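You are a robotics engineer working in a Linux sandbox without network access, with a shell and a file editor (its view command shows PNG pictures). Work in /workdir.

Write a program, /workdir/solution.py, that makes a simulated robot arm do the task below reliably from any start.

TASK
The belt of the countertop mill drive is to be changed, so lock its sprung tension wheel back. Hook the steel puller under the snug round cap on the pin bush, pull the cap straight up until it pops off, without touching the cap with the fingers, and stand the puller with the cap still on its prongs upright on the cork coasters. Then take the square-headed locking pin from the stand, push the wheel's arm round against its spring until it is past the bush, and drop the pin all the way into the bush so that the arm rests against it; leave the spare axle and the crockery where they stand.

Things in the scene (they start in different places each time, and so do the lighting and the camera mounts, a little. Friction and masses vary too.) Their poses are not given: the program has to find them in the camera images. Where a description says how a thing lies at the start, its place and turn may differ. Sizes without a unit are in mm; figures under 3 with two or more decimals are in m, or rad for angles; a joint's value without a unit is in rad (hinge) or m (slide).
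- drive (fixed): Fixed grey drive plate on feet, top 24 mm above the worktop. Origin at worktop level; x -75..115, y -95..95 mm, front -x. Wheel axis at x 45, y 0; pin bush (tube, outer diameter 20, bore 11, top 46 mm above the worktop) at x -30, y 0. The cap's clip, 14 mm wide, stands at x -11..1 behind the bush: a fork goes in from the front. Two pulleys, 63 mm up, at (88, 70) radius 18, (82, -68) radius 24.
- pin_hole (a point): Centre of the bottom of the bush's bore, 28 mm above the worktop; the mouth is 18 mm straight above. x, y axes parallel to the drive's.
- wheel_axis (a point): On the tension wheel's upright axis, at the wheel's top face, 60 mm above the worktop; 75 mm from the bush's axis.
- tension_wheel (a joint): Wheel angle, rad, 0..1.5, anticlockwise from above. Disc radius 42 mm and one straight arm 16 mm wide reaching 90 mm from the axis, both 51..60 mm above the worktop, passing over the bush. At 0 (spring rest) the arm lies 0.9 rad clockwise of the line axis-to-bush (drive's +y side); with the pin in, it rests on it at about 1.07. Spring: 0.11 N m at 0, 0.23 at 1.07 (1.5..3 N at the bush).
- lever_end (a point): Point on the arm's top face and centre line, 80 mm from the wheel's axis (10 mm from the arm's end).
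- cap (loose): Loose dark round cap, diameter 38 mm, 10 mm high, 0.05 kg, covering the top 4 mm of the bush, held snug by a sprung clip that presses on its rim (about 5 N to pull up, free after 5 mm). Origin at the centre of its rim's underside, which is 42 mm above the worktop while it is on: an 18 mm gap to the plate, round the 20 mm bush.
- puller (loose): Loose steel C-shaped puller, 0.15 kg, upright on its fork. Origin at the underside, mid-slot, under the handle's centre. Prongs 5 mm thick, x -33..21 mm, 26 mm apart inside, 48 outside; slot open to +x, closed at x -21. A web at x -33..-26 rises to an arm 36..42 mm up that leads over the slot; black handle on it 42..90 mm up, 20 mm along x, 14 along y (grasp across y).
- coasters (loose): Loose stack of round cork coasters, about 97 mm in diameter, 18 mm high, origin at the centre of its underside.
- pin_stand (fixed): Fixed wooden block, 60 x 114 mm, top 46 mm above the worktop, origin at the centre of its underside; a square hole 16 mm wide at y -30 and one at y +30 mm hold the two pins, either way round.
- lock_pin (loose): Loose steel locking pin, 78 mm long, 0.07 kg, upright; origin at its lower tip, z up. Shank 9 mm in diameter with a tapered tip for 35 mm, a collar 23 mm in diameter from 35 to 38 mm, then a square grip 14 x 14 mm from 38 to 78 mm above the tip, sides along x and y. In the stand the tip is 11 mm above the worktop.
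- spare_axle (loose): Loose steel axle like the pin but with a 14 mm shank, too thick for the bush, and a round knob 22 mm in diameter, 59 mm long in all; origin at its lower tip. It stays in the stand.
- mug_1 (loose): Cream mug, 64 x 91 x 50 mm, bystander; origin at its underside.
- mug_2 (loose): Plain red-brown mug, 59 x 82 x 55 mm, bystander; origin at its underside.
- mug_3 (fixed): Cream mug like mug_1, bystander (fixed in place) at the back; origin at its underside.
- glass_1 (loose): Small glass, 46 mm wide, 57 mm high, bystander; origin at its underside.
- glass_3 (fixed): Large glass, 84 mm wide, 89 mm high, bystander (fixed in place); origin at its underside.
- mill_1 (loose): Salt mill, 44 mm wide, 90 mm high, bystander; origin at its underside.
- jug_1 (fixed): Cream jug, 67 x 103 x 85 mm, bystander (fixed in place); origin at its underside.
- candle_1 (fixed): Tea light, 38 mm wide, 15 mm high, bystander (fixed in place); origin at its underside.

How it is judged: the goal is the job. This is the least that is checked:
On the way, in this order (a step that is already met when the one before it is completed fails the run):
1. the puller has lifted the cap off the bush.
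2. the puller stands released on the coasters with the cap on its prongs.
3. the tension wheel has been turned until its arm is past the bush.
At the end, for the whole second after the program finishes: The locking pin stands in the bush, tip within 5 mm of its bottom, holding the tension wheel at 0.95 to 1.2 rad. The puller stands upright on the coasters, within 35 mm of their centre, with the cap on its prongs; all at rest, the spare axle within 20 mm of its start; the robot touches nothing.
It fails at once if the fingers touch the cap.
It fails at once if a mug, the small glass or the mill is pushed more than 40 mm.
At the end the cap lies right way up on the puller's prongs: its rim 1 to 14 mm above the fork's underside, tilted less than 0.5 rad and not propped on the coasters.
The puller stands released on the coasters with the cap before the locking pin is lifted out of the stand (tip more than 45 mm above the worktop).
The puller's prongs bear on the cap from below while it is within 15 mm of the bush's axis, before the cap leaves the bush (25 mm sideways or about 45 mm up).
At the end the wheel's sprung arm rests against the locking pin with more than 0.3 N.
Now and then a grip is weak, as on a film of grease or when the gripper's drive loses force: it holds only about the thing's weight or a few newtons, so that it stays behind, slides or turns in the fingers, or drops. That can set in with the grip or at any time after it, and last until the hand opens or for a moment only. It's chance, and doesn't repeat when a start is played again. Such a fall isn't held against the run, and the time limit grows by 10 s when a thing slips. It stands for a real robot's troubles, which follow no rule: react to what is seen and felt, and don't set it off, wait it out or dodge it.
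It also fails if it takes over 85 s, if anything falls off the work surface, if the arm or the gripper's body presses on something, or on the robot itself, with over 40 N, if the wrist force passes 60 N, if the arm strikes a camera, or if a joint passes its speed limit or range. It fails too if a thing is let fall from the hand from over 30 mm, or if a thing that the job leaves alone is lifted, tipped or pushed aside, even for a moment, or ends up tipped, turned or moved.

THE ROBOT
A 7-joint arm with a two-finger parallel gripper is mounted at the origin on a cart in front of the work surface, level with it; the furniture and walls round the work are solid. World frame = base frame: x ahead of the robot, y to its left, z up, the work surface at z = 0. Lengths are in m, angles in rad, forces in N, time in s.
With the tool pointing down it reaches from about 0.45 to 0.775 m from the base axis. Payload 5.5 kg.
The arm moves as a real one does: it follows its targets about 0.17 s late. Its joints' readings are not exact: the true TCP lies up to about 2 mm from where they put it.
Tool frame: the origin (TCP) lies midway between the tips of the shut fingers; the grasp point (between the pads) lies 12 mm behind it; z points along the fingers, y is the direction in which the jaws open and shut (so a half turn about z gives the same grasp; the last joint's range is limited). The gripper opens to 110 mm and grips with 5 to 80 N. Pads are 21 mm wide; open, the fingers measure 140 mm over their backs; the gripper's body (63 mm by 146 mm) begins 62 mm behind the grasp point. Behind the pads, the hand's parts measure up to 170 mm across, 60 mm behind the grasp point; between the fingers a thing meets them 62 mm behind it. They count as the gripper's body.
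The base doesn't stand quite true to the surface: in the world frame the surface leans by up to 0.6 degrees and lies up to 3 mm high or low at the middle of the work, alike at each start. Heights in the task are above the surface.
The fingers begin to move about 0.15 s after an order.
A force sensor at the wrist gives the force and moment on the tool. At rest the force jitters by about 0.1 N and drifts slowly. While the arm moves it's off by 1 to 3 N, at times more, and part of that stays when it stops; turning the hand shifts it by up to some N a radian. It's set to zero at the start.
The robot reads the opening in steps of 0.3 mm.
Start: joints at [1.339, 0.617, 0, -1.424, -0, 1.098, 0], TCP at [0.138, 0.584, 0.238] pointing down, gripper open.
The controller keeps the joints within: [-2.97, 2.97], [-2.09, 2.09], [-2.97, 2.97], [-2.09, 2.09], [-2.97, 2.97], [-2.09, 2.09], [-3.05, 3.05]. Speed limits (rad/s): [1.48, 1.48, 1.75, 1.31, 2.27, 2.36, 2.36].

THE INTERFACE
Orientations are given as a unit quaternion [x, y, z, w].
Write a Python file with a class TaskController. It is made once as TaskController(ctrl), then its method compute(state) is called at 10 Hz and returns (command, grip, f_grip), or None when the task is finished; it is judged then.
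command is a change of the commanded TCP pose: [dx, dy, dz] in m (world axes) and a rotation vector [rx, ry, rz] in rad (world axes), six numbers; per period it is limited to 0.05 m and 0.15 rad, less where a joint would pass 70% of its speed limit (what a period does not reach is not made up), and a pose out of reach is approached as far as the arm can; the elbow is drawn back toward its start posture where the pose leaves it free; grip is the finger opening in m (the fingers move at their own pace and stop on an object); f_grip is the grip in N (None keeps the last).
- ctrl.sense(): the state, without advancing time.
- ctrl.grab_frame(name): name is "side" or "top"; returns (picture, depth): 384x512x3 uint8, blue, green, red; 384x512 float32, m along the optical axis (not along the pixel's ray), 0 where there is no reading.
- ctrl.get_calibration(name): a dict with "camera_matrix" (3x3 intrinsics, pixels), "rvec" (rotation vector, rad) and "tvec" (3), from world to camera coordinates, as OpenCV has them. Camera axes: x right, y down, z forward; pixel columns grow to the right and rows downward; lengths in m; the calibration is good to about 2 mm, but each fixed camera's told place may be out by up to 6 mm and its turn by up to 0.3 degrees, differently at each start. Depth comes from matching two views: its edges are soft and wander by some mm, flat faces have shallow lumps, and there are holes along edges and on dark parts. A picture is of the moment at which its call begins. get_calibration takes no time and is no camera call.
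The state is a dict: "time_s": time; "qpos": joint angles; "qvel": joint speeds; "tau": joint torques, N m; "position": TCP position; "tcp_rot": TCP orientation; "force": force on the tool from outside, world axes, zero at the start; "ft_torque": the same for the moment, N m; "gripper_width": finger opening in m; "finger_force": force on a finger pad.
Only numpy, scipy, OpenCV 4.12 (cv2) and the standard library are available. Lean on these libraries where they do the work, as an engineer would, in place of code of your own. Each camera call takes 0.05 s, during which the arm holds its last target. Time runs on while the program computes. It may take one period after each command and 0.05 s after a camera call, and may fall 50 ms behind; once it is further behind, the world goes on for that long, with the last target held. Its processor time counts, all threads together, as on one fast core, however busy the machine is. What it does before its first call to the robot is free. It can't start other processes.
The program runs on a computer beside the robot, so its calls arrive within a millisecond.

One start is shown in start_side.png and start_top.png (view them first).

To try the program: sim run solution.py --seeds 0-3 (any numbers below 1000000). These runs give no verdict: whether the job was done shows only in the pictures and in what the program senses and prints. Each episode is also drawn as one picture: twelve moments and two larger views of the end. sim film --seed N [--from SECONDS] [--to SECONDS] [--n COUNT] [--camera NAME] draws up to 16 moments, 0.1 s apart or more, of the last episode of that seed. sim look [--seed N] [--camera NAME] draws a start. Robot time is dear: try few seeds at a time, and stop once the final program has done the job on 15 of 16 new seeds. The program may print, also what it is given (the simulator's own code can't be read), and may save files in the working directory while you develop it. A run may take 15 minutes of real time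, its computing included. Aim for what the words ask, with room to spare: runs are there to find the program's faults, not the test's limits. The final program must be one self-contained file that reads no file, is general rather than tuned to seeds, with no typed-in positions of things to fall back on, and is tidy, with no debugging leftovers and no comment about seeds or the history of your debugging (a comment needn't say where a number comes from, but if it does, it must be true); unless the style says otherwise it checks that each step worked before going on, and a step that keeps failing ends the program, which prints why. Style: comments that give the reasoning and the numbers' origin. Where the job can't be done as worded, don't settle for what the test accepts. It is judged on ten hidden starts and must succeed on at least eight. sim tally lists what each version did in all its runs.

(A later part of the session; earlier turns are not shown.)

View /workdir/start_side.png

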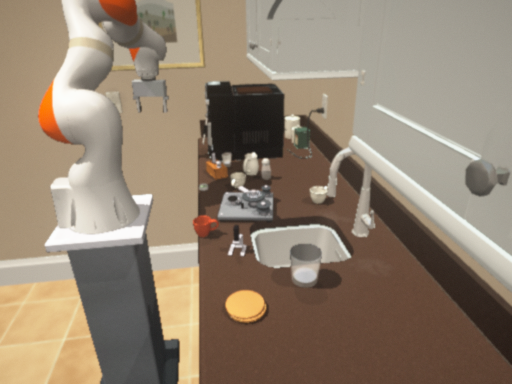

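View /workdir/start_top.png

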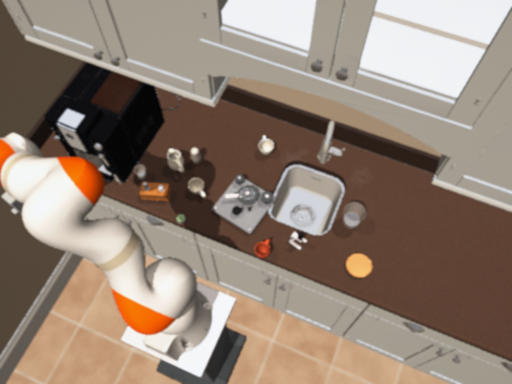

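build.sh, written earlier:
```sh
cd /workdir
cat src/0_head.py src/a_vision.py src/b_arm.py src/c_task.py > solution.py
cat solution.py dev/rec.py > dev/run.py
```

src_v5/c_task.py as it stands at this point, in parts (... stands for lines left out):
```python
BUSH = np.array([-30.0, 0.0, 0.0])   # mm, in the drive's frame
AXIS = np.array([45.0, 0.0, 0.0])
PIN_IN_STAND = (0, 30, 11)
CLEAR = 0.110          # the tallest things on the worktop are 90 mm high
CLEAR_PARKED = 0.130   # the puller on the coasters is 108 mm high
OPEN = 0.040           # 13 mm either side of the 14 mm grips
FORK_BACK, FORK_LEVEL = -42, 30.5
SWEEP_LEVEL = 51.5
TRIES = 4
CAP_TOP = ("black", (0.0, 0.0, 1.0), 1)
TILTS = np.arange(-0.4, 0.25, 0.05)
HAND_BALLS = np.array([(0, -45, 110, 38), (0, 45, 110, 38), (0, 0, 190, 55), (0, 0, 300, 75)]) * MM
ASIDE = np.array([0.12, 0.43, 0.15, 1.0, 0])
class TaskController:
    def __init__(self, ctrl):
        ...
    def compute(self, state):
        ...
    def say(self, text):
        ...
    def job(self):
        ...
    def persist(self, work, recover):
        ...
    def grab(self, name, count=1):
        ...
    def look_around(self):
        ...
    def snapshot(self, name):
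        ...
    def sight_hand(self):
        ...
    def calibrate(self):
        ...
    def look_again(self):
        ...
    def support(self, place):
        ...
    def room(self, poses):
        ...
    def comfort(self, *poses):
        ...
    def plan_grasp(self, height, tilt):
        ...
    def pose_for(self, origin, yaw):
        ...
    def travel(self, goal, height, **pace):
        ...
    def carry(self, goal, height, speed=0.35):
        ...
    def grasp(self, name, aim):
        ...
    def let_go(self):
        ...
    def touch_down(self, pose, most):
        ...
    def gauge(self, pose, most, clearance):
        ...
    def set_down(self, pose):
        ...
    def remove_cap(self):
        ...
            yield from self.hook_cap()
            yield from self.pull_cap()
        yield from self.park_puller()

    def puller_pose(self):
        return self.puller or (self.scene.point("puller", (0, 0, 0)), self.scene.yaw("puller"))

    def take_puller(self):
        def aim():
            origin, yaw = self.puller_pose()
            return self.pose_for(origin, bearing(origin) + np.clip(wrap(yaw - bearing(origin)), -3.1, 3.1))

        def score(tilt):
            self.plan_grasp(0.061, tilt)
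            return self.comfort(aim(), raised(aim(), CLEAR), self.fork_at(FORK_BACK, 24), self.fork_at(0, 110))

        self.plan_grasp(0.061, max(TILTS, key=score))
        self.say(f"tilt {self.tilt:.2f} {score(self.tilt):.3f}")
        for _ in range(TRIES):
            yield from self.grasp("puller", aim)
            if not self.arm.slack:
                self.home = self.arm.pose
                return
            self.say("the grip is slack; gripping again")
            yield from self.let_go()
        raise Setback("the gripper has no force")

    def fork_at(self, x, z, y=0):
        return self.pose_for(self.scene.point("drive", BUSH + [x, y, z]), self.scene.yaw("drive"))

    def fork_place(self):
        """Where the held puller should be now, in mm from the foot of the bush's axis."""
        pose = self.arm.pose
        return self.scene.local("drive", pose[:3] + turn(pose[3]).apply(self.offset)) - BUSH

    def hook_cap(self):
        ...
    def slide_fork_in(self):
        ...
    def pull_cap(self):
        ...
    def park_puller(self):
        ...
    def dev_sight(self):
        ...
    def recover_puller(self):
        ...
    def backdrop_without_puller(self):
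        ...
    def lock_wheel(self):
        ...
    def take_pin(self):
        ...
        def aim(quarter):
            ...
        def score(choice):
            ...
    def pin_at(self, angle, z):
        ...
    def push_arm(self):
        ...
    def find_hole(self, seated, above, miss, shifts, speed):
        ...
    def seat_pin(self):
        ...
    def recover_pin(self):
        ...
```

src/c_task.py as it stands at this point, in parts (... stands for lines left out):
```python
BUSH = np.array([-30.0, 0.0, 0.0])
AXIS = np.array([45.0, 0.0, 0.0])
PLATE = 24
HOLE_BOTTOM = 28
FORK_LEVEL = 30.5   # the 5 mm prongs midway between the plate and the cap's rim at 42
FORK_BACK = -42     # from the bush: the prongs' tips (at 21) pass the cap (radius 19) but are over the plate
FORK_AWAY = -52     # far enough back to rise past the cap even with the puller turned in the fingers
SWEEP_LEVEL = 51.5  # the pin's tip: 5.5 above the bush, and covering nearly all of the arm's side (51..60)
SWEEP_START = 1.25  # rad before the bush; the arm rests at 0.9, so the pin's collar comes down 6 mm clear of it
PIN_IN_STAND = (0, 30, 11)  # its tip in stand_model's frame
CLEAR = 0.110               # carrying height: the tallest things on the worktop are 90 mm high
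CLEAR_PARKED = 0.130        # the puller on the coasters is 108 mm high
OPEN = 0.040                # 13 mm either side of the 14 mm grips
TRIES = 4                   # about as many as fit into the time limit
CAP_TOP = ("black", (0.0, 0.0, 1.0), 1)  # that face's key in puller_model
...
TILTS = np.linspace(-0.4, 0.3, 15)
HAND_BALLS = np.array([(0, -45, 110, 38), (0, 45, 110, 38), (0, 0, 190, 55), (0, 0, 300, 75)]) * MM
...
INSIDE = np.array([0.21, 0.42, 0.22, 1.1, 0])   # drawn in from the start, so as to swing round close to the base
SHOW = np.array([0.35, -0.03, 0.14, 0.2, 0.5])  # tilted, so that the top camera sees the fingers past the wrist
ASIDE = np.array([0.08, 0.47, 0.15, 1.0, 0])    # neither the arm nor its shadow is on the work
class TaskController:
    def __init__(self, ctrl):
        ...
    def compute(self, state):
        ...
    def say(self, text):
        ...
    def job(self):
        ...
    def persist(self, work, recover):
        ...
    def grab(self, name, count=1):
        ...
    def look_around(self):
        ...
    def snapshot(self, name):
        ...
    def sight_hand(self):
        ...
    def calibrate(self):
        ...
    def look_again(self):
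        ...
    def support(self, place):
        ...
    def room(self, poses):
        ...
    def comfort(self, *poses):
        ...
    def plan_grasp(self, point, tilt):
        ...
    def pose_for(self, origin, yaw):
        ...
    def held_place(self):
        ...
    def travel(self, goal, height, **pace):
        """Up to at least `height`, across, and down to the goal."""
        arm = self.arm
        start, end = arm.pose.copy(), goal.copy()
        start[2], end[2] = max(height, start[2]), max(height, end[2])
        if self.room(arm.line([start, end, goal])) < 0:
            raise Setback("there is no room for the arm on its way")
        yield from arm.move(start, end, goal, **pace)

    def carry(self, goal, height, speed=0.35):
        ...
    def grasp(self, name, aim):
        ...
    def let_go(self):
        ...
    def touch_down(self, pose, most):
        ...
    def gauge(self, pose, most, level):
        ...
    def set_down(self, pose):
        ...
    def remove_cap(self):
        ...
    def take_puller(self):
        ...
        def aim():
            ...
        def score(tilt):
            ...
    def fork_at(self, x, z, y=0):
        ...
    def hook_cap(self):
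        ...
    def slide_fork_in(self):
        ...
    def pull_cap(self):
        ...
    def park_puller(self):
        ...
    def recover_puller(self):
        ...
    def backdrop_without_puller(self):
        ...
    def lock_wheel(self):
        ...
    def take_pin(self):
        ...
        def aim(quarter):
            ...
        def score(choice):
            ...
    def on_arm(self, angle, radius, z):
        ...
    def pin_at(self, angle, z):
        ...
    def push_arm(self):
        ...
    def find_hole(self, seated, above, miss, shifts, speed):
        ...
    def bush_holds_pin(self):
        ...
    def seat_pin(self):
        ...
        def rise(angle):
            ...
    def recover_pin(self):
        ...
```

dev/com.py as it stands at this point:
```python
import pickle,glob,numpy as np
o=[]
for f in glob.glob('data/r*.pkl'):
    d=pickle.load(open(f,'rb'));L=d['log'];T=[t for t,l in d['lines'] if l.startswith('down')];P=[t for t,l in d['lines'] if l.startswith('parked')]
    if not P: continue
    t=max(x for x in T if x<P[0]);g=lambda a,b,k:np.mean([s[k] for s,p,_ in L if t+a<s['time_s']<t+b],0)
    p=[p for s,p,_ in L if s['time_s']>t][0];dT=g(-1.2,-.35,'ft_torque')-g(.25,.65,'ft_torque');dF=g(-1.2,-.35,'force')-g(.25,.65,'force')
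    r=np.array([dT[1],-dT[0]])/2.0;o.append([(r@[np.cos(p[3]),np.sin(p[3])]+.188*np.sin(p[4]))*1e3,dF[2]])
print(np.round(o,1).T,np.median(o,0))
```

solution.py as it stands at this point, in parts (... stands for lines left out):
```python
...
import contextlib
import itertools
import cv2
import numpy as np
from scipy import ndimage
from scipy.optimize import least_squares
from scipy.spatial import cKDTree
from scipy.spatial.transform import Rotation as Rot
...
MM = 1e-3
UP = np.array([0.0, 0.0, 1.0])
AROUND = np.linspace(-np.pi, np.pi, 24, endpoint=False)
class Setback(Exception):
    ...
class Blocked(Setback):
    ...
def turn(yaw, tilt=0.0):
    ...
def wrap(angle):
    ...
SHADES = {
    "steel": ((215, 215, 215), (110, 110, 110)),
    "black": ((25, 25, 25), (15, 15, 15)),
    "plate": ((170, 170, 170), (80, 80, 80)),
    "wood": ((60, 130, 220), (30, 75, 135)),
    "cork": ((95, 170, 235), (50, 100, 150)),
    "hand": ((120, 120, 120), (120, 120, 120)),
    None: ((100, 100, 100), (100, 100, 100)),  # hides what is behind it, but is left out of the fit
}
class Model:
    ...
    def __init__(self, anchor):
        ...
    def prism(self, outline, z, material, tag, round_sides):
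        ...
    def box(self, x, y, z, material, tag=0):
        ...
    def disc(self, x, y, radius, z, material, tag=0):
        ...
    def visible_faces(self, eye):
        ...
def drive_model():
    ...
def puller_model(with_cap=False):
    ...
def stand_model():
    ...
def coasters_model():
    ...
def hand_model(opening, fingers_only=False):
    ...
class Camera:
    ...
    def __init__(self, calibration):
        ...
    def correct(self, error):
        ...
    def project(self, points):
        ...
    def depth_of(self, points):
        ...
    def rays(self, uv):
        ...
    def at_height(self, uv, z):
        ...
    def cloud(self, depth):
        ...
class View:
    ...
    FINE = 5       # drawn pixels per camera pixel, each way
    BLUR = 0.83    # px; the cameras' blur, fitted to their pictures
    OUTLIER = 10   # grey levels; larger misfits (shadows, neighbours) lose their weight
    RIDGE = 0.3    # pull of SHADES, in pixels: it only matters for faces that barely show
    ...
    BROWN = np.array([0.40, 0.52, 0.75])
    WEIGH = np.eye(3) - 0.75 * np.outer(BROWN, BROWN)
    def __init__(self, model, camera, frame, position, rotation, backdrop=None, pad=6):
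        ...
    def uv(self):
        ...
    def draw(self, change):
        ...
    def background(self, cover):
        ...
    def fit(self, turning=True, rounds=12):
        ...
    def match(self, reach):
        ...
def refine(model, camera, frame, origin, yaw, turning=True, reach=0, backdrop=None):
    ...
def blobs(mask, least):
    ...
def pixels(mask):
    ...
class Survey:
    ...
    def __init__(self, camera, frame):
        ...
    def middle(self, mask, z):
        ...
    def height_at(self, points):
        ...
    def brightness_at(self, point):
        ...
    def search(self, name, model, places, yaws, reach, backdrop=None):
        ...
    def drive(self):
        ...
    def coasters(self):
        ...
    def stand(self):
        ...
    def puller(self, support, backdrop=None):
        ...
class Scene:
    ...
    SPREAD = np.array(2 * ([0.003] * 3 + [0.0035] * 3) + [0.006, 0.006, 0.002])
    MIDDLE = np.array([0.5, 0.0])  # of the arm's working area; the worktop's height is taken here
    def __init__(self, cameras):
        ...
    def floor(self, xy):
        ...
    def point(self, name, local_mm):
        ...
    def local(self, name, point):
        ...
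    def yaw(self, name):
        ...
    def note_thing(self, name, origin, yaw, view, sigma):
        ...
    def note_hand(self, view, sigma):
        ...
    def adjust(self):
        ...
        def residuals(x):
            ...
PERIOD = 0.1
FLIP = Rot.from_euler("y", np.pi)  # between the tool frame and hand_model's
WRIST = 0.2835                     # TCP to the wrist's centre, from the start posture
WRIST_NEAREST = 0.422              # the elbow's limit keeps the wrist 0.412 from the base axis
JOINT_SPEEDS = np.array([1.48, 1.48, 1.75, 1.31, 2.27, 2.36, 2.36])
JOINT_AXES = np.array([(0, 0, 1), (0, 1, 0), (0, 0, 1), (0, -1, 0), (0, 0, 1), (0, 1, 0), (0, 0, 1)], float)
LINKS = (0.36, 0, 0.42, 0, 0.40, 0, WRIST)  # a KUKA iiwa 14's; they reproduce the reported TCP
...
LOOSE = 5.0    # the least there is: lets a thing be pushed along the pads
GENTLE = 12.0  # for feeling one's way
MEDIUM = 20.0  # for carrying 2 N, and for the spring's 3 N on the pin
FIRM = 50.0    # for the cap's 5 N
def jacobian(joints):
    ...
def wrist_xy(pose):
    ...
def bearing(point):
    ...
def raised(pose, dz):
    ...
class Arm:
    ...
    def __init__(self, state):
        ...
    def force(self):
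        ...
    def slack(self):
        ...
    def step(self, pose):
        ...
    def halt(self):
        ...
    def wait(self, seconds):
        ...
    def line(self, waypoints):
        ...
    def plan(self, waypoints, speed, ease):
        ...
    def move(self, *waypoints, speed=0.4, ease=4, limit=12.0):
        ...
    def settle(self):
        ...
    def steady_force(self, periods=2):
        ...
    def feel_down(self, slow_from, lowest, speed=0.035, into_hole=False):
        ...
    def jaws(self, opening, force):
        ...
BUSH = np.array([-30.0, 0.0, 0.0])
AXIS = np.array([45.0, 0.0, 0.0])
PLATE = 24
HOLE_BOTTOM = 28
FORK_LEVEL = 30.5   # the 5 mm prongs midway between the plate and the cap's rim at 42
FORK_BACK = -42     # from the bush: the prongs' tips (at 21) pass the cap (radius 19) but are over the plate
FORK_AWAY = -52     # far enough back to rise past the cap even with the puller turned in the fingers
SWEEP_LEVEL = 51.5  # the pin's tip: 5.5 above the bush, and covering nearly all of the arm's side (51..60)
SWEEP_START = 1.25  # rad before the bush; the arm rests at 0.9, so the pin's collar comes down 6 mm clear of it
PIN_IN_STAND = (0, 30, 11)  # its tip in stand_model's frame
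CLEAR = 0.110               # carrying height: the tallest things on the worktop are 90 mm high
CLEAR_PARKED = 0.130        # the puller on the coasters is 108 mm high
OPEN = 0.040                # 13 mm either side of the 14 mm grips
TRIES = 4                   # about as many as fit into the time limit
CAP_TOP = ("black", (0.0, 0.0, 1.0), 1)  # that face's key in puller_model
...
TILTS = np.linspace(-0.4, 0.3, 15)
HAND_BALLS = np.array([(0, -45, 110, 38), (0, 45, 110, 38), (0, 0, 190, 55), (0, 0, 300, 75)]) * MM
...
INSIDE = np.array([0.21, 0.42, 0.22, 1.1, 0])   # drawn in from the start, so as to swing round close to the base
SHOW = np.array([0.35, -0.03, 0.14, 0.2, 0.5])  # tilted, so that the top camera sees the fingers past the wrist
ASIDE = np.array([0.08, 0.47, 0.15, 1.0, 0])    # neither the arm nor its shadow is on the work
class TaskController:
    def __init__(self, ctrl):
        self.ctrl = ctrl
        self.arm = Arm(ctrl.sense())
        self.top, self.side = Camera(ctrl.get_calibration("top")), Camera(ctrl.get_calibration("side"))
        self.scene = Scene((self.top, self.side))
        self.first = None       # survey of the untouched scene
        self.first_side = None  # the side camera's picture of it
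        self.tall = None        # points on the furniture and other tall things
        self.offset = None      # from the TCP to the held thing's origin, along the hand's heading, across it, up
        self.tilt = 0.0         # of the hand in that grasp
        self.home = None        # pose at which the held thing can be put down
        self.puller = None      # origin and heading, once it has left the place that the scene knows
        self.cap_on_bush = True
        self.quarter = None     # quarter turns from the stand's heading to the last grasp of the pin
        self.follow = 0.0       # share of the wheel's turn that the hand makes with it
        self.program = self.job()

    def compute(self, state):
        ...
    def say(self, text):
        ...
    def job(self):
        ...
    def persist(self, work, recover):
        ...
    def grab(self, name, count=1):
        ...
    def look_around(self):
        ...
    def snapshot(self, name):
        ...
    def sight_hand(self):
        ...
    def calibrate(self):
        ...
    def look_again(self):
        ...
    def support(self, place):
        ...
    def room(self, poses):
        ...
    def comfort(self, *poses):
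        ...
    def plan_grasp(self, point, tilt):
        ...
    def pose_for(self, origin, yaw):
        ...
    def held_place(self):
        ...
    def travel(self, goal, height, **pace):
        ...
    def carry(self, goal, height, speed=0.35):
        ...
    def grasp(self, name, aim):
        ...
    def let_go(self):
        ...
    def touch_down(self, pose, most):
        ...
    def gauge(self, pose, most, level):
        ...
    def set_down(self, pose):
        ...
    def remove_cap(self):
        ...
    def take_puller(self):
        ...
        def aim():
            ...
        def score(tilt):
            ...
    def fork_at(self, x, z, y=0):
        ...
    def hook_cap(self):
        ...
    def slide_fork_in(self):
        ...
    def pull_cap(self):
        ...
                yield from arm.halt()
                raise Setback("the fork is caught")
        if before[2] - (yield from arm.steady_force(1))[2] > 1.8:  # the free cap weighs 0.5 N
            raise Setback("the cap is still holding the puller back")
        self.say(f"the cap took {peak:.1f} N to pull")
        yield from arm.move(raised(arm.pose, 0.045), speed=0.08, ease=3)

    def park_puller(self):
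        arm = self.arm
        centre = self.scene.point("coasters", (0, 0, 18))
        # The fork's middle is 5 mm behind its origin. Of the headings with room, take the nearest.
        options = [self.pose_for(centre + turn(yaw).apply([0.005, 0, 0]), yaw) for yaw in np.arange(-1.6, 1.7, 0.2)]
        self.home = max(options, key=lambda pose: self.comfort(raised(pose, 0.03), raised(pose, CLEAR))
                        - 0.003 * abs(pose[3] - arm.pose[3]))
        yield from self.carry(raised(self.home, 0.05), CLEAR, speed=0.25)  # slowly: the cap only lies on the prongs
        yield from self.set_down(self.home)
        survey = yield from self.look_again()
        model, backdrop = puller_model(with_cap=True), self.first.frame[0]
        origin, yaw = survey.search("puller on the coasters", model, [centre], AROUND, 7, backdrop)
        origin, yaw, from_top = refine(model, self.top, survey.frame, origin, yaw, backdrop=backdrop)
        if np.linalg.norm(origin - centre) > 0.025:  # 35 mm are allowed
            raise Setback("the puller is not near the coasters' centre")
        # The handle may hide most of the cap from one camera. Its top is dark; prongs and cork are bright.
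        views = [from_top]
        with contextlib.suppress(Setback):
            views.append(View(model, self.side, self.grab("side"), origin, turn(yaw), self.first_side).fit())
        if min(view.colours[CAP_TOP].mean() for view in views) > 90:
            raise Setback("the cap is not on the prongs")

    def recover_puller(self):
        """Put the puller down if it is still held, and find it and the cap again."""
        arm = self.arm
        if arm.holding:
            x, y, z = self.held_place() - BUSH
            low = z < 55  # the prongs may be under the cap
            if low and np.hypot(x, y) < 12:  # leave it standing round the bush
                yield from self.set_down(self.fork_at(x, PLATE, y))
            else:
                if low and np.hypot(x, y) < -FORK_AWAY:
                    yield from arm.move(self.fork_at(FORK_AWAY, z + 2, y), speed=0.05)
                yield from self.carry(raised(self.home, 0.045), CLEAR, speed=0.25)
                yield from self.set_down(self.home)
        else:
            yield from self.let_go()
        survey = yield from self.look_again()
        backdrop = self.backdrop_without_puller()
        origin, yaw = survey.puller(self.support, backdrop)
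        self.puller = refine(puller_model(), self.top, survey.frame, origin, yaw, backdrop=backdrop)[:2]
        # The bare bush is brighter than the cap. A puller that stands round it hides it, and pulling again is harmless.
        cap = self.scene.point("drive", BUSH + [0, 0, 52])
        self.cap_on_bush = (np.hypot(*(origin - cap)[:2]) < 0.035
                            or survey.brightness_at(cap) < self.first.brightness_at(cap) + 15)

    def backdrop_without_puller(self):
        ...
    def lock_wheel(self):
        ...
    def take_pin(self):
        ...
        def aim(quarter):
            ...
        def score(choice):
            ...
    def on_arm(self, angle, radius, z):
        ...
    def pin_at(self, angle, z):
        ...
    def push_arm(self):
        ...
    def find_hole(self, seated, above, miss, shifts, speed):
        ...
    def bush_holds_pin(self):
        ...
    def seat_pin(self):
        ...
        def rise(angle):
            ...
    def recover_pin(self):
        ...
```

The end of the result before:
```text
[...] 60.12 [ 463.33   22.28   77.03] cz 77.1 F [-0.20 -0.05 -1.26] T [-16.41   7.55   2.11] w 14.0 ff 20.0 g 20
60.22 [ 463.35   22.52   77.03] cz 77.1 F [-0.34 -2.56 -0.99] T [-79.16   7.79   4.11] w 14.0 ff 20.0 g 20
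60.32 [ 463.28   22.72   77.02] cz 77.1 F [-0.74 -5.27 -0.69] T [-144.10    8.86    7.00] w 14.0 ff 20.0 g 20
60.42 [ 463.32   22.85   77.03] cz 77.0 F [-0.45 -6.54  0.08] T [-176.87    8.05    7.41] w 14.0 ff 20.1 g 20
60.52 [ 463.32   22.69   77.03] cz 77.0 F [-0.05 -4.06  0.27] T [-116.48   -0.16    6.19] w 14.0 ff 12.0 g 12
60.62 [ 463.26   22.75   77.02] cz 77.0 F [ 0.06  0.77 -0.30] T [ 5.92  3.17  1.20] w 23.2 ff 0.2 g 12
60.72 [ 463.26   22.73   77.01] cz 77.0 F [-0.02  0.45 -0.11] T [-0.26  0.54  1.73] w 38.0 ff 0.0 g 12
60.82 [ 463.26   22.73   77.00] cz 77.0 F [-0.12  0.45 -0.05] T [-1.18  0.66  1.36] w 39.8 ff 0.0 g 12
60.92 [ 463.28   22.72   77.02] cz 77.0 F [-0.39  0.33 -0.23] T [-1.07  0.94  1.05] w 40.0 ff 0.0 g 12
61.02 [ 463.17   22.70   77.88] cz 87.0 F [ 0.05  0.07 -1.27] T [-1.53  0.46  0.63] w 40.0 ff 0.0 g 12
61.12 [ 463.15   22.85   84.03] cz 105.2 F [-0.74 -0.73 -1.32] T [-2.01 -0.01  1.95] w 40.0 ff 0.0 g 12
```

```bash
cd /workdir
python3 - <<'EOF'
p='src/c_task.py'; s=open(p).read()
old=s[s.index("    def park_puller(self):"):s.index("        survey = yield from self.look_again()\n        model, backdrop")]
s=s.replace(old,'''    def stand_on_coasters(self):
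        centre = self.scene.point("coasters", (0, 0, 18))
        # The fork's middle is 5 mm behind its origin. Of the headings with room, take the nearest.
        options = [self.pose_for(centre + turn(yaw).apply([0.005, 0, 0]), yaw) for yaw in np.arange(-1.6, 1.7, 0.2)]
        goal = max(options, key=lambda pose: self.comfort(raised(pose, 0.03), raised(pose, CLEAR))
                   - 0.003 * abs(pose[3] - self.arm.pose[3]))
        yield from self.carry(raised(goal, 0.05), CLEAR, speed=0.25)  # slowly: the cap only lies on the prongs
        yield from self.set_down(goal)

    def park_puller(self):
        yield from self.stand_on_coasters()
        centre = self.scene.point("coasters", (0, 0, 18))
''')
s=s.replace('''                yield from self.carry(raised(self.home, 0.045), CLEAR, speed=0.25)
                yield from self.set_down(self.home)
''','''                # If it has turned it lands up to 35 mm off, and its first place may be near the edge.
                yield from self.stand_on_coasters()
''')
s=s.replace("# pose at which the held thing can be put down","# pose at which it was grasped")
open(p,'w').write(s)
EOF
sh dev/build.sh; awk 'length>120{print FILENAME": "FNR}' solution.py; python3 -m pyflakes solution.py
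cat dev/run.py dev/injB.py > dev/runB1.py; echo "TaskController.done = ('pin',)" >> dev/runB1.py
sim run dev/runB1.py --seeds 27 | cut -c1-260 | grep -v -e printed
```

```text
seed 27: ran (67.24 s, 0.69 s of it while the program computed)
  peaks (forces smoothed over 0.04 s; joint_speed as a share of its limit): {'wrist_N': 22.88, 'joint_speed': 0.62}
      8.2 s  grasped puller tilt 0.35 at [ 0.447 -0.292  0.055  1.855  0.35 ]
      8.2 s  INJECT turn
     12.7 s  trying again: the puller has met something too early
     17.6 s  the puller has slid 7 mm; pressing it back
     19.6 s  down 3.7
     21.8 s  refound [0.405 0.27  0.02 ] -0.16 cap_on True
     25.9 s  grasped puller tilt 0.05 at [ 0.4    0.27   0.073 -0.158  0.05 ]
     31.4 s  down -2.2
     35.4 s  the cap took 5.0 N to pull
     40.6 s  down 1.7
     42.8 s  the puller stands on the coasters with the cap
     49.3 s  grasped pin tilt -0.00 at [ 0.416 -0.517  0.058  0.278 -0.   ]
     54.6 s  down 3.4
     58.1 s  the wheel's arm is past the bush and presses with 2.8 N
     61.7 s  in hole [ 1.2  0.3 -0.5]
     65.7 s  the pin is at the bottom of the bush and holds the wheel
     65.7 s  done
    id 29847 heights [51, 37, 29, 57] peakF 24 {'drive': [0.495, -0.034, -0.106], 'stand': [0.408, -0.489, -2.864], 'puller': [0.445, -0.285, 1.855], 'coasters': [0.379, 0.274, 0.0]}
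seed 27 drawn, picture: /workdir/pics/film_56_27.png
1 run
```

```bash
cd /workdir; md5sum solution.py; sim run solution.py --seeds 100-103 | cut -c1-200
```

```text
e2e1c7511ef9be6217a357f61ae7929d  solution.py
seed 100: ran (51.08 s, 0.53 s of it while the program computed)
  peaks (forces smoothed over 0.04 s; joint_speed as a share of its limit): {'wrist_N': 22.8, 'joint_speed': 0.63}
  printed:
     17.8 s  the cap took 5.5 N to pull
     28.2 s  the puller stands on the coasters with the cap
     42.2 s  the wheel's arm is past the bush and presses with 3.1 N
     49.6 s  the pin is at the bottom of the bush and holds the wheel
     49.6 s  done
seed 101: ran (9.15 s, 0.5 s of it while the program computed)
  peaks (forces smoothed over 0.04 s; joint_speed as a share of its limit): {'wrist_N': 3.4, 'joint_speed': 0.56}
  printed:
      7.8 s  trying again: there is no room for the arm on its way
      7.8 s  trying again: there is no room for the arm on its way
      7.8 s  trying again: there is no room for the arm on its way
      7.8 s  giving up: there is no room for the arm on its way
seed 102: ran (52.64 s, 0.59 s of it while the program computed)
  peaks (forces smoothed over 0.04 s; joint_speed as a share of its limit): {'wrist_N': 12.09, 'joint_speed': 0.61}
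  printed:
     17.1 s  the cap took 4.8 N to pull
     29.0 s  the puller stands on the coasters with the cap
     43.9 s  the wheel's arm is past the bush and presses with 2.4 N
     51.2 s  the pin is at the bottom of the bush and holds the wheel
     51.2 s  done
seed 103: ran (51.67 s, 0.62 s of it while the program computed)
  peaks (forces smoothed over 0.04 s; joint_speed as a share of its limit): {'wrist_N': 24.48, 'joint_speed': 0.59}
  printed:
     19.1 s  the cap took 5.4 N to pull
     30.1 s  the puller stands on the coasters with the cap
     42.7 s  the wheel's arm is past the bush and presses with 2.6 N
     50.2 s  the pin is at the bottom of the bush and holds the wheel
     50.2 s  done
seed 100 drawn, picture: /workdir/pics/film_60_100.png
seed 101 drawn, picture: /workdir/pics/film_60_101.png
seed 102 drawn, picture: /workdir/pics/film_60_102.png
seed 103 drawn, picture: /workdir/pics/film_60_103.png
4 run
```

View /workdir/pics/film_60_101.png

```bash
cd /workdir; cat dev/run.py > dev/runD.py; cat >> dev/runD.py <<'EOF'
_B2 = TaskController
class TaskController(_B2):
    def travel(s, goal, height, **k):
        arm = s.arm; start, end = arm.pose.copy(), goal.copy(); start[2], end[2] = max(height, start[2]), max(height, end[2])
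        path = arm.line([start, end, goal]); print('goal', goal.round(3), 'from', arm.pose.round(3))
        for p in path[::4]:
            R = turn(*p[3:]); o = []
            for b in HAND_BALLS:
                d, i = s.tall.query(p[:3] + R.apply(b[:3])); o.append((round(d - b[3], 3), s.tall.data[i].round(2).tolist()))
            print(p.round(2), min(o), np.argmin([x[0] for x in o]))
        pickle.dump(s.tall.data, open('/workdir/data/tall101.pkl', 'wb'))
        raise StopIteration
        yield
    def compute(s, st):
        try: return super().compute(st)
        except RuntimeError: return None
EOF
sim run dev/runD.py --seeds 101 | cut -c1-240
```

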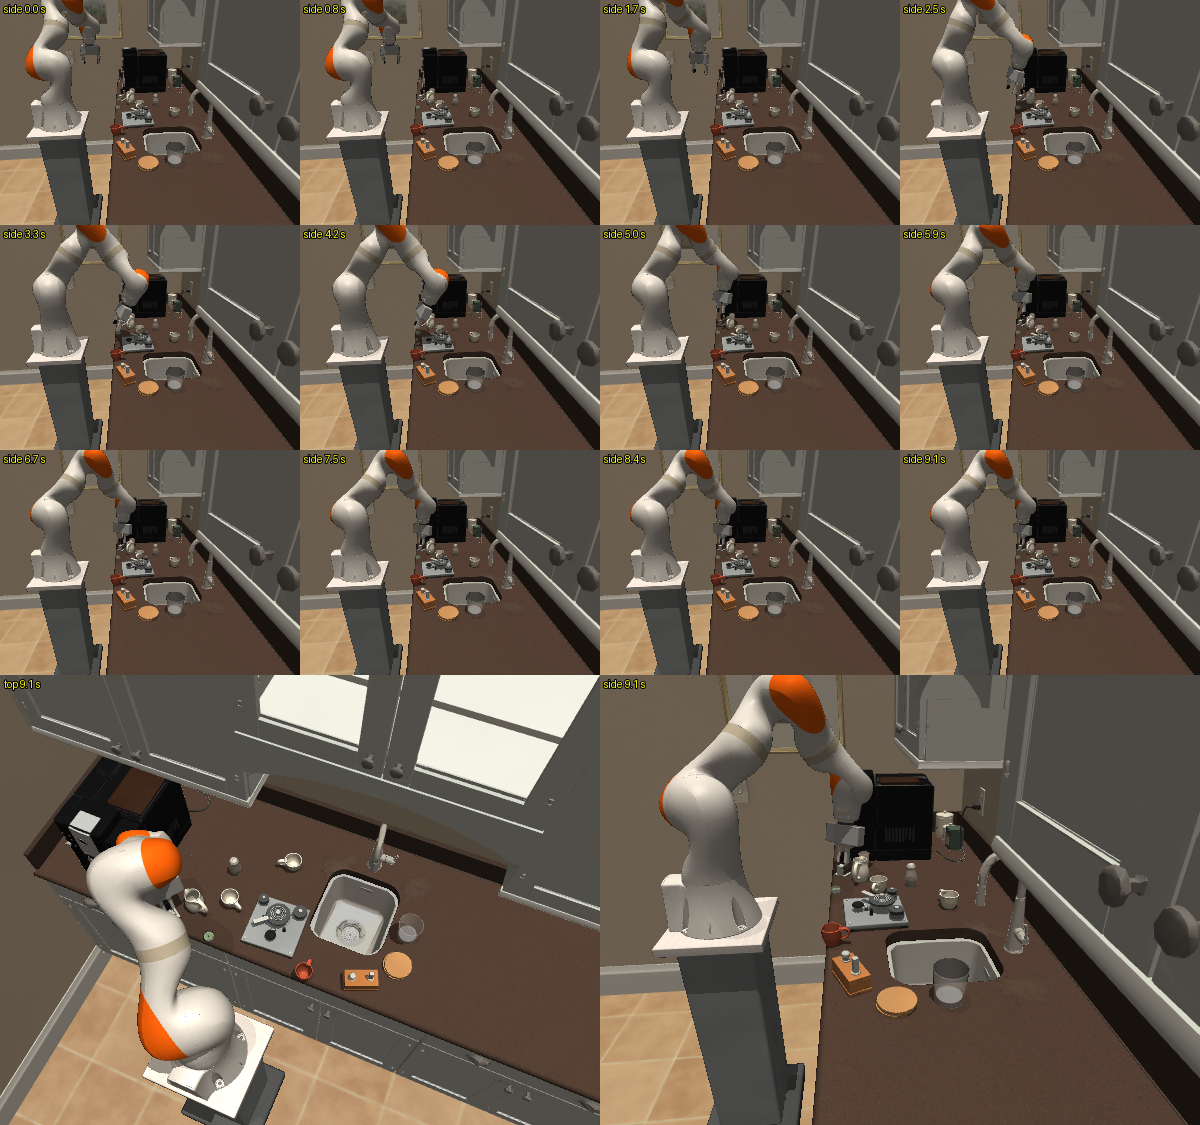

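```text
seed 101: ran (5.28 s, 0.47 s of it while the program computed)
  peaks (forces smoothed over 0.04 s; joint_speed as a share of its limit): {'wrist_N': 3.4, 'joint_speed': 0.56}
  printed:
    goal [0.379 0.341 0.114 0.991 0.2  ] from [ 0.35 -0.03  0.14  0.2   0.5 ]
    [ 0.35 -0.03  0.14  0.2   0.5 ] (np.float64(0.119), [0.64, 0.11, 0.45]) 3
    [ 0.35 -0.03  0.14  0.2   0.5 ] (np.float64(0.119), [0.64, 0.11, 0.45]) 3
    [ 0.35 -0.03  0.14  0.2   0.5 ] (np.float64(0.119), [0.64, 0.11, 0.45]) 3
    [ 0.35 -0.03  0.14  0.2   0.5 ] (np.float64(0.119), [0.64, 0.11, 0.45]) 3
    [ 0.35 -0.03  0.14  0.2   0.5 ] (np.float64(0.119), [0.64, 0.11, 0.45]) 3
    [ 0.35 -0.03  0.14  0.2   0.5 ] (np.float64(0.119), [0.64, 0.11, 0.45]) 3
    [0.36 0.04 0.14 0.36 0.44] (np.float64(0.093), [0.64, 0.13, 0.45]) 3
    [0.36 0.12 0.14 0.52 0.38] (np.float64(0.1), [0.63, 0.17, 0.45]) 3
    [0.37 0.19 0.14 0.67 0.32] (np.float64(0.119), [0.63, 0.21, 0.45]) 3
    [0.37 0.27 0.14 0.83 0.26] (np.float64(0.084), [0.42, 0.44, 0.32]) 2
    [0.38 0.34 0.14 0.99 0.2 ] (np.float64(0.017), [0.42, 0.44, 0.32]) 2
    [0.38 0.34 0.13 0.99 0.2 ] (np.float64(0.017), [0.42, 0.44, 0.32]) 2
    [0.38 0.34 0.13 0.99 0.2 ] (np.float64(0.017), [0.42, 0.44, 0.32]) 2
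    [0.38 0.34 0.12 0.99 0.2 ] (np.float64(0.017), [0.42, 0.44, 0.32]) 2
    [0.38 0.34 0.12 0.99 0.2 ] (np.float64(0.016), [0.43, 0.44, 0.3]) 2
    [0.38 0.34 0.11 0.99 0.2 ] (np.float64(0.016), [0.43, 0.44, 0.3]) 2
    id 28918 heights [] peakF 3 {'drive': [0.459, -0.024, 0.056], 'stand': [0.403, -0.365, -2.744], 'puller': [0.382, 0.346, 0.991], 'coasters': [0.506, -0.462, 0.0]}
seed 101 drawn, picture: /workdir/pics/film_61_101.png
1 run
```

```bash
cd /workdir
python3 - <<'EOF'
p='src/c_task.py'; s=open(p).read()
old=s[s.index("    def take_puller(self):"):s.index("    def fork_at(")]
s=s.replace(old,'''    def take_puller(self):
        # The fingertips 11 mm above the puller's arm, which leaves room to slide either way, and a
        # little toward the web, where the weight is.
        point = (-4, 0, 65)

        def aim():
            origin, yaw = self.puller or (self.scene.point("puller", (0, 0, 0)), self.scene.yaw("puller"))
            return self.pose_for(origin, bearing(origin) + wrap(yaw - bearing(origin)))

        def score(tilt, for_drive=True):
            self.plan_grasp(point, tilt)
            later = [self.fork_at(FORK_AWAY, PLATE), self.fork_at(0, 110)] if for_drive else []
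            return self.comfort(aim(), raised(aim(), CLEAR), *later)

        if self.puller is None and max(map(score, TILTS)) < 0:
            self.say("no one grasp suits both the puller's place and the drive; changing it on the coasters")
            self.plan_grasp(point, max(TILTS, key=lambda tilt: score(tilt, for_drive=False)))
            yield from self.grasp("puller", aim)
            yield from self.stand_on_coasters(facing=0.0)  # facing as at the drive, the same tilts suit
        self.plan_grasp(point, max(TILTS, key=score))
        yield from self.grasp("puller", aim)

''')
old=s[s.index("    def stand_on_coasters(self):"):s.index("    def park_puller(")]
s=s.replace(old,'''    def stand_on_coasters(self):
        centre = self.scene.point("coasters", (0, 0, 18))

        def origin(yaw):  # the fork's middle is 5 mm behind it
            return centre + turn(yaw).apply([0.005, 0, 0])

        def score(yaw):  # of the headings with room, the one most like the drive's
            pose = self.pose_for(origin(yaw), yaw)
            return self.comfort(pose, raised(pose, CLEAR)) - 0.003 * abs(yaw - self.scene.yaw("drive"))

        yaw = max(np.linspace(-1.6, 1.6, 17), key=score)
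        goal = self.pose_for(origin(yaw), yaw)
        yield from self.carry(raised(goal, 0.05), CLEAR, speed=0.25)  # slowly: the cap only lies on the prongs
        yield from self.set_down(goal)
        self.puller = origin(yaw), yaw

''')
s=s.replace("self.stand_on_coasters(facing=0.0)  # facing as at the drive, the same tilts suit","self.stand_on_coasters()")
s=s.replace('''        if self.room(arm.line([start, end, goal])) < 0:
''','''        if self.room(arm.line([start, end, goal])) < min(0, self.room(arm.pose)) - 0.01:  # the balls are generous
''')
open(p,'w').write(s)
EOF
sh dev/build.sh
cat > dev/mc.py <<'EOF'
import sys,glob,pickle,numpy as np
sys.path.insert(0,'/workdir')
import solution as S
from solution import *
D=[pickle.load(open(f,'rb')) for f in glob.glob('data/r*.pkl')]
P=[d['poses'] for d in D if len(d['poses'])==4]; cal=D[0]['cal']
print(len(P)); 
for k in P[0]: a=np.array([p[k] for p in P]); print(k,a.min(0).round(3),a.max(0).round(3))
tall=pickle.load(open('data/tall101.pkl','rb'))[:-1]
tall=tall[~((tall[:,2]<0.125)&(abs(tall[:,1]+0.05)<0.55)&(tall[:,0]<0.62))]
class C:
    def sense(s): return dict(position=np.array([.35,-.03,.14]),tcp_rot=(turn(.2,.5)*FLIP).as_quat(),gripper_width=.04,time_s=0)
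    def get_calibration(s,n): return cal[n]
class T(TaskController):
    def say(s,t): s.notes.append(t[:12])
    def travel(s,goal,height,**k):
        a=s.arm; st,en=a.pose.copy(),goal.copy(); st[2],en[2]=max(height,st[2]),max(height,en[2])
        s.rec.append((s.room(a.line([st,en,goal])),np.hypot(*wrist_xy(goal)))); a.pose=goal; yield
    def at(s,p): s.rec.append((s.room(p),np.hypot(*wrist_xy(p)))); s.arm.pose=p
    def grasp(s,n,aim):
        yield from s.travel(raised(aim(),.06),.14); s.at(aim())
    def set_down(s,p): s.at(p); yield
    def aside(s):
        up=np.r_[s.arm.pose[:2],.15,s.arm.pose[3:]]; an=bearing(up)+.2; near=up+.2*(ASIDE-up); near[:2]=.44*np.cos(an),.44*np.sin(an)
        s.rec.append((s.room(s.arm.line([up,near,ASIDE])),.5)); s.arm.pose=ASIDE
    def go(s):
        yield from s.take_puller(); yield from s.carry(s.fork_at(FORK_BACK,90),CLEAR); s.at(s.fork_at(FORK_BACK,24)); s.at(s.fork_at(0,93))
        yield from s.stand_on_coasters(); s.aside(); yield from s.take_pin()
        yield from s.carry(s.pin_at(1.25,90),CLEAR_PARKED); s.at(s.pin_at(1.25,24)); s.at(s.pin_at(.6,51)); s.at(s.pin_at(0,28)); s.aside()
rng=np.random.default_rng(0); n2=0; bad=0
N=int(sys.argv[1])
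for i in range(N):
    t=T(C()); t.notes=[]; t.rec=[]
    p={k:v.copy() for k,v in P[rng.integers(len(P))].items()}; p['drive']=P[rng.integers(len(P))]['drive']+np.r_[rng.normal(0,.008,2),0]
    for k in('stand','puller','coasters'): p[k]=np.r_[p[k][:2]+rng.normal(0,.006,2),rng.uniform(-np.pi,np.pi)]
    t.scene.poses=p; t.tall=cKDTree(np.vstack([tall,t.scene.point('coasters',(0,0,108))]))
    list(t.go()); r=np.array(t.rec); n2+=bool(t.notes)
    if r[:,0].min()<0 or r[:,1].min()<.42 or r[:,1].max()>.775:
        bad+=1; print(i,len(r),'room %.3f@%d reach %.3f@%d max %.3f'%(r[:,0].min(),r[:,0].argmin(),r[:,1].min(),r[:,1].argmin(),r[:,1].max()),t.notes,{k:v.round(2).tolist() for k,v in p.items()})
print('two-stage',n2,'bad',bad,'of',N)
EOF
python3 dev/mc.py 600 | cut -c1-230
```

```text
29
drive [ 0.459 -0.052 -0.293] [0.617 0.076 0.265]
stand [ 0.375 -0.514 -3.126] [0.529 0.343 3.165]
puller [ 0.367 -0.553 -2.823] [0.558 0.346 2.953]
coasters [ 0.372 -0.544  0.   ] [0.51  0.356 0.   ]
74 15 room 0.022@14 reach 0.484@0 max 0.785 [] {'drive': [0.58, 0.0, -0.14], 'stand': [0.49, -0.51, -0.71], 'puller': [0.39, 0.29, 0.91], 'coasters': [0.41, -0.39, -0.45]}
80 15 room 0.049@6 reach 0.437@13 max 0.788 [] {'drive': [0.45, -0.02, 0.06], 'stand': [0.45, -0.41, 2.06], 'puller': [0.46, -0.57, -1.31], 'coasters': [0.38, 0.29, -2.68]}
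114 15 room -0.011@10 reach 0.483@8 max 0.666 [] {'drive': [0.58, 0.02, -0.26], 'stand': [0.39, 0.27, 2.55], 'puller': [0.41, -0.33, 3.13], 'coasters': [0.45, -0.49, 2.53]}
119 15 room -0.015@10 reach 0.500@7 max 0.665 [] {'drive': [0.58, 0.01, -0.26], 'stand': [0.37, 0.32, -1.14], 'puller': [0.51, -0.43, -0.48], 'coasters': [0.41, -0.38, -2.25]}
124 15 room -0.015@10 reach 0.500@7 max 0.690 [] {'drive': [0.58, 0.0, -0.14], 'stand': [0.46, 0.22, 2.65], 'puller': [0.42, -0.37, 1.33], 'coasters': [0.43, -0.54, 2.97]}
126 15 room -0.003@10 reach 0.494@2 max 0.682 [] {'drive': [0.57, -0.0, -0.26], 'stand': [0.38, 0.33, 2.61], 'puller': [0.51, -0.45, -2.18], 'coasters': [0.42, -0.37, -2.84]}
134 15 room -0.020@10 reach 0.500@7 max 0.668 [] {'drive': [0.58, 0.0, -0.26], 'stand': [0.39, 0.28, 1.34], 'puller': [0.48, -0.46, -2.05], 'coasters': [0.41, -0.37, -1.7]}
163 15 room -0.017@10 reach 0.493@2 max 0.682 [] {'drive': [0.57, -0.02, -0.14], 'stand': [0.38, 0.28, 0.42], 'puller': [0.42, -0.33, 0.11], 'coasters': [0.45, -0.51, 1.77]}
232 15 room -0.026@10 reach 0.491@0 max 0.644 [] {'drive': [0.57, 0.01, -0.26], 'stand': [0.39, 0.34, 1.69], 'puller': [0.38, -0.3, -2.49], 'coasters': [0.43, -0.43, -0.18]}
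236 15 room -0.073@10 reach 0.500@7 max 0.698 [] {'drive': [0.58, 0.01, -0.26], 'stand': [0.45, 0.21, -0.42], 'puller': [0.42, -0.37, -1.8], 'coasters': [0.44, -0.54, -0.34]}
330 15 room -0.026@10 reach 0.500@7 max 0.678 [] {'drive': [0.58, 0.0, -0.14], 'stand': [0.4, 0.28, -2.09], 'puller': [0.49, -0.47, -0.3], 'coasters': [0.41, -0.37, -1.66]}
386 15 room -0.037@10 reach 0.493@2 max 0.647 [] {'drive': [0.57, 0.01, -0.26], 'stand': [0.41, 0.27, 0.23], 'puller': [0.46, -0.24, -2.84], 'coasters': [0.42, -0.46, -0.09]}
394 15 room -0.021@10 reach 0.500@7 max 0.653 [] {'drive': [0.58, -0.0, -0.26], 'stand': [0.4, 0.28, -0.62], 'puller': [0.44, -0.26, -1.42], 'coasters': [0.42, -0.46, -2.44]}
425 15 room -0.005@8 reach 0.436@2 max 0.612 [] {'drive': [0.49, 0.07, 0.05], 'stand': [0.39, 0.35, -1.03], 'puller': [0.39, -0.3, -0.29], 'coasters': [0.42, -0.43, 2.32]}
492 15 room -0.018@10 reach 0.500@7 max 0.650 [] {'drive': [0.58, -0.01, -0.14], 'stand': [0.44, 0.19, 2.03], 'puller': [0.4, -0.35, -2.95], 'coasters': [0.42, -0.47, -1.62]}
506 15 room -0.009@10 reach 0.491@2 max 0.681 [] {'drive': [0.56, 0.01, -0.26], 'stand': [0.37, 0.33, 0.84], 'puller': [0.51, -0.45, -1.44], 'coasters': [0.42, -0.39, 2.69]}
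562 15 room -0.039@10 reach 0.500@7 max 0.681 [] {'drive': [0.58, -0.0, -0.26], 'stand': [0.41, 0.29, -2.7], 'puller': [0.49, -0.47, -1.98], 'coasters': [0.4, -0.36, -1.31]}
593 15 room -0.036@10 reach 0.500@2 max 0.656 [] {'drive': [0.57, 0.0, -0.17], 'stand': [0.45, 0.16, 0.15], 'puller': [0.4, -0.35, -1.54], 'coasters': [0.42, -0.47, -0.78]}
two-stage 0 bad 18 of 600
```

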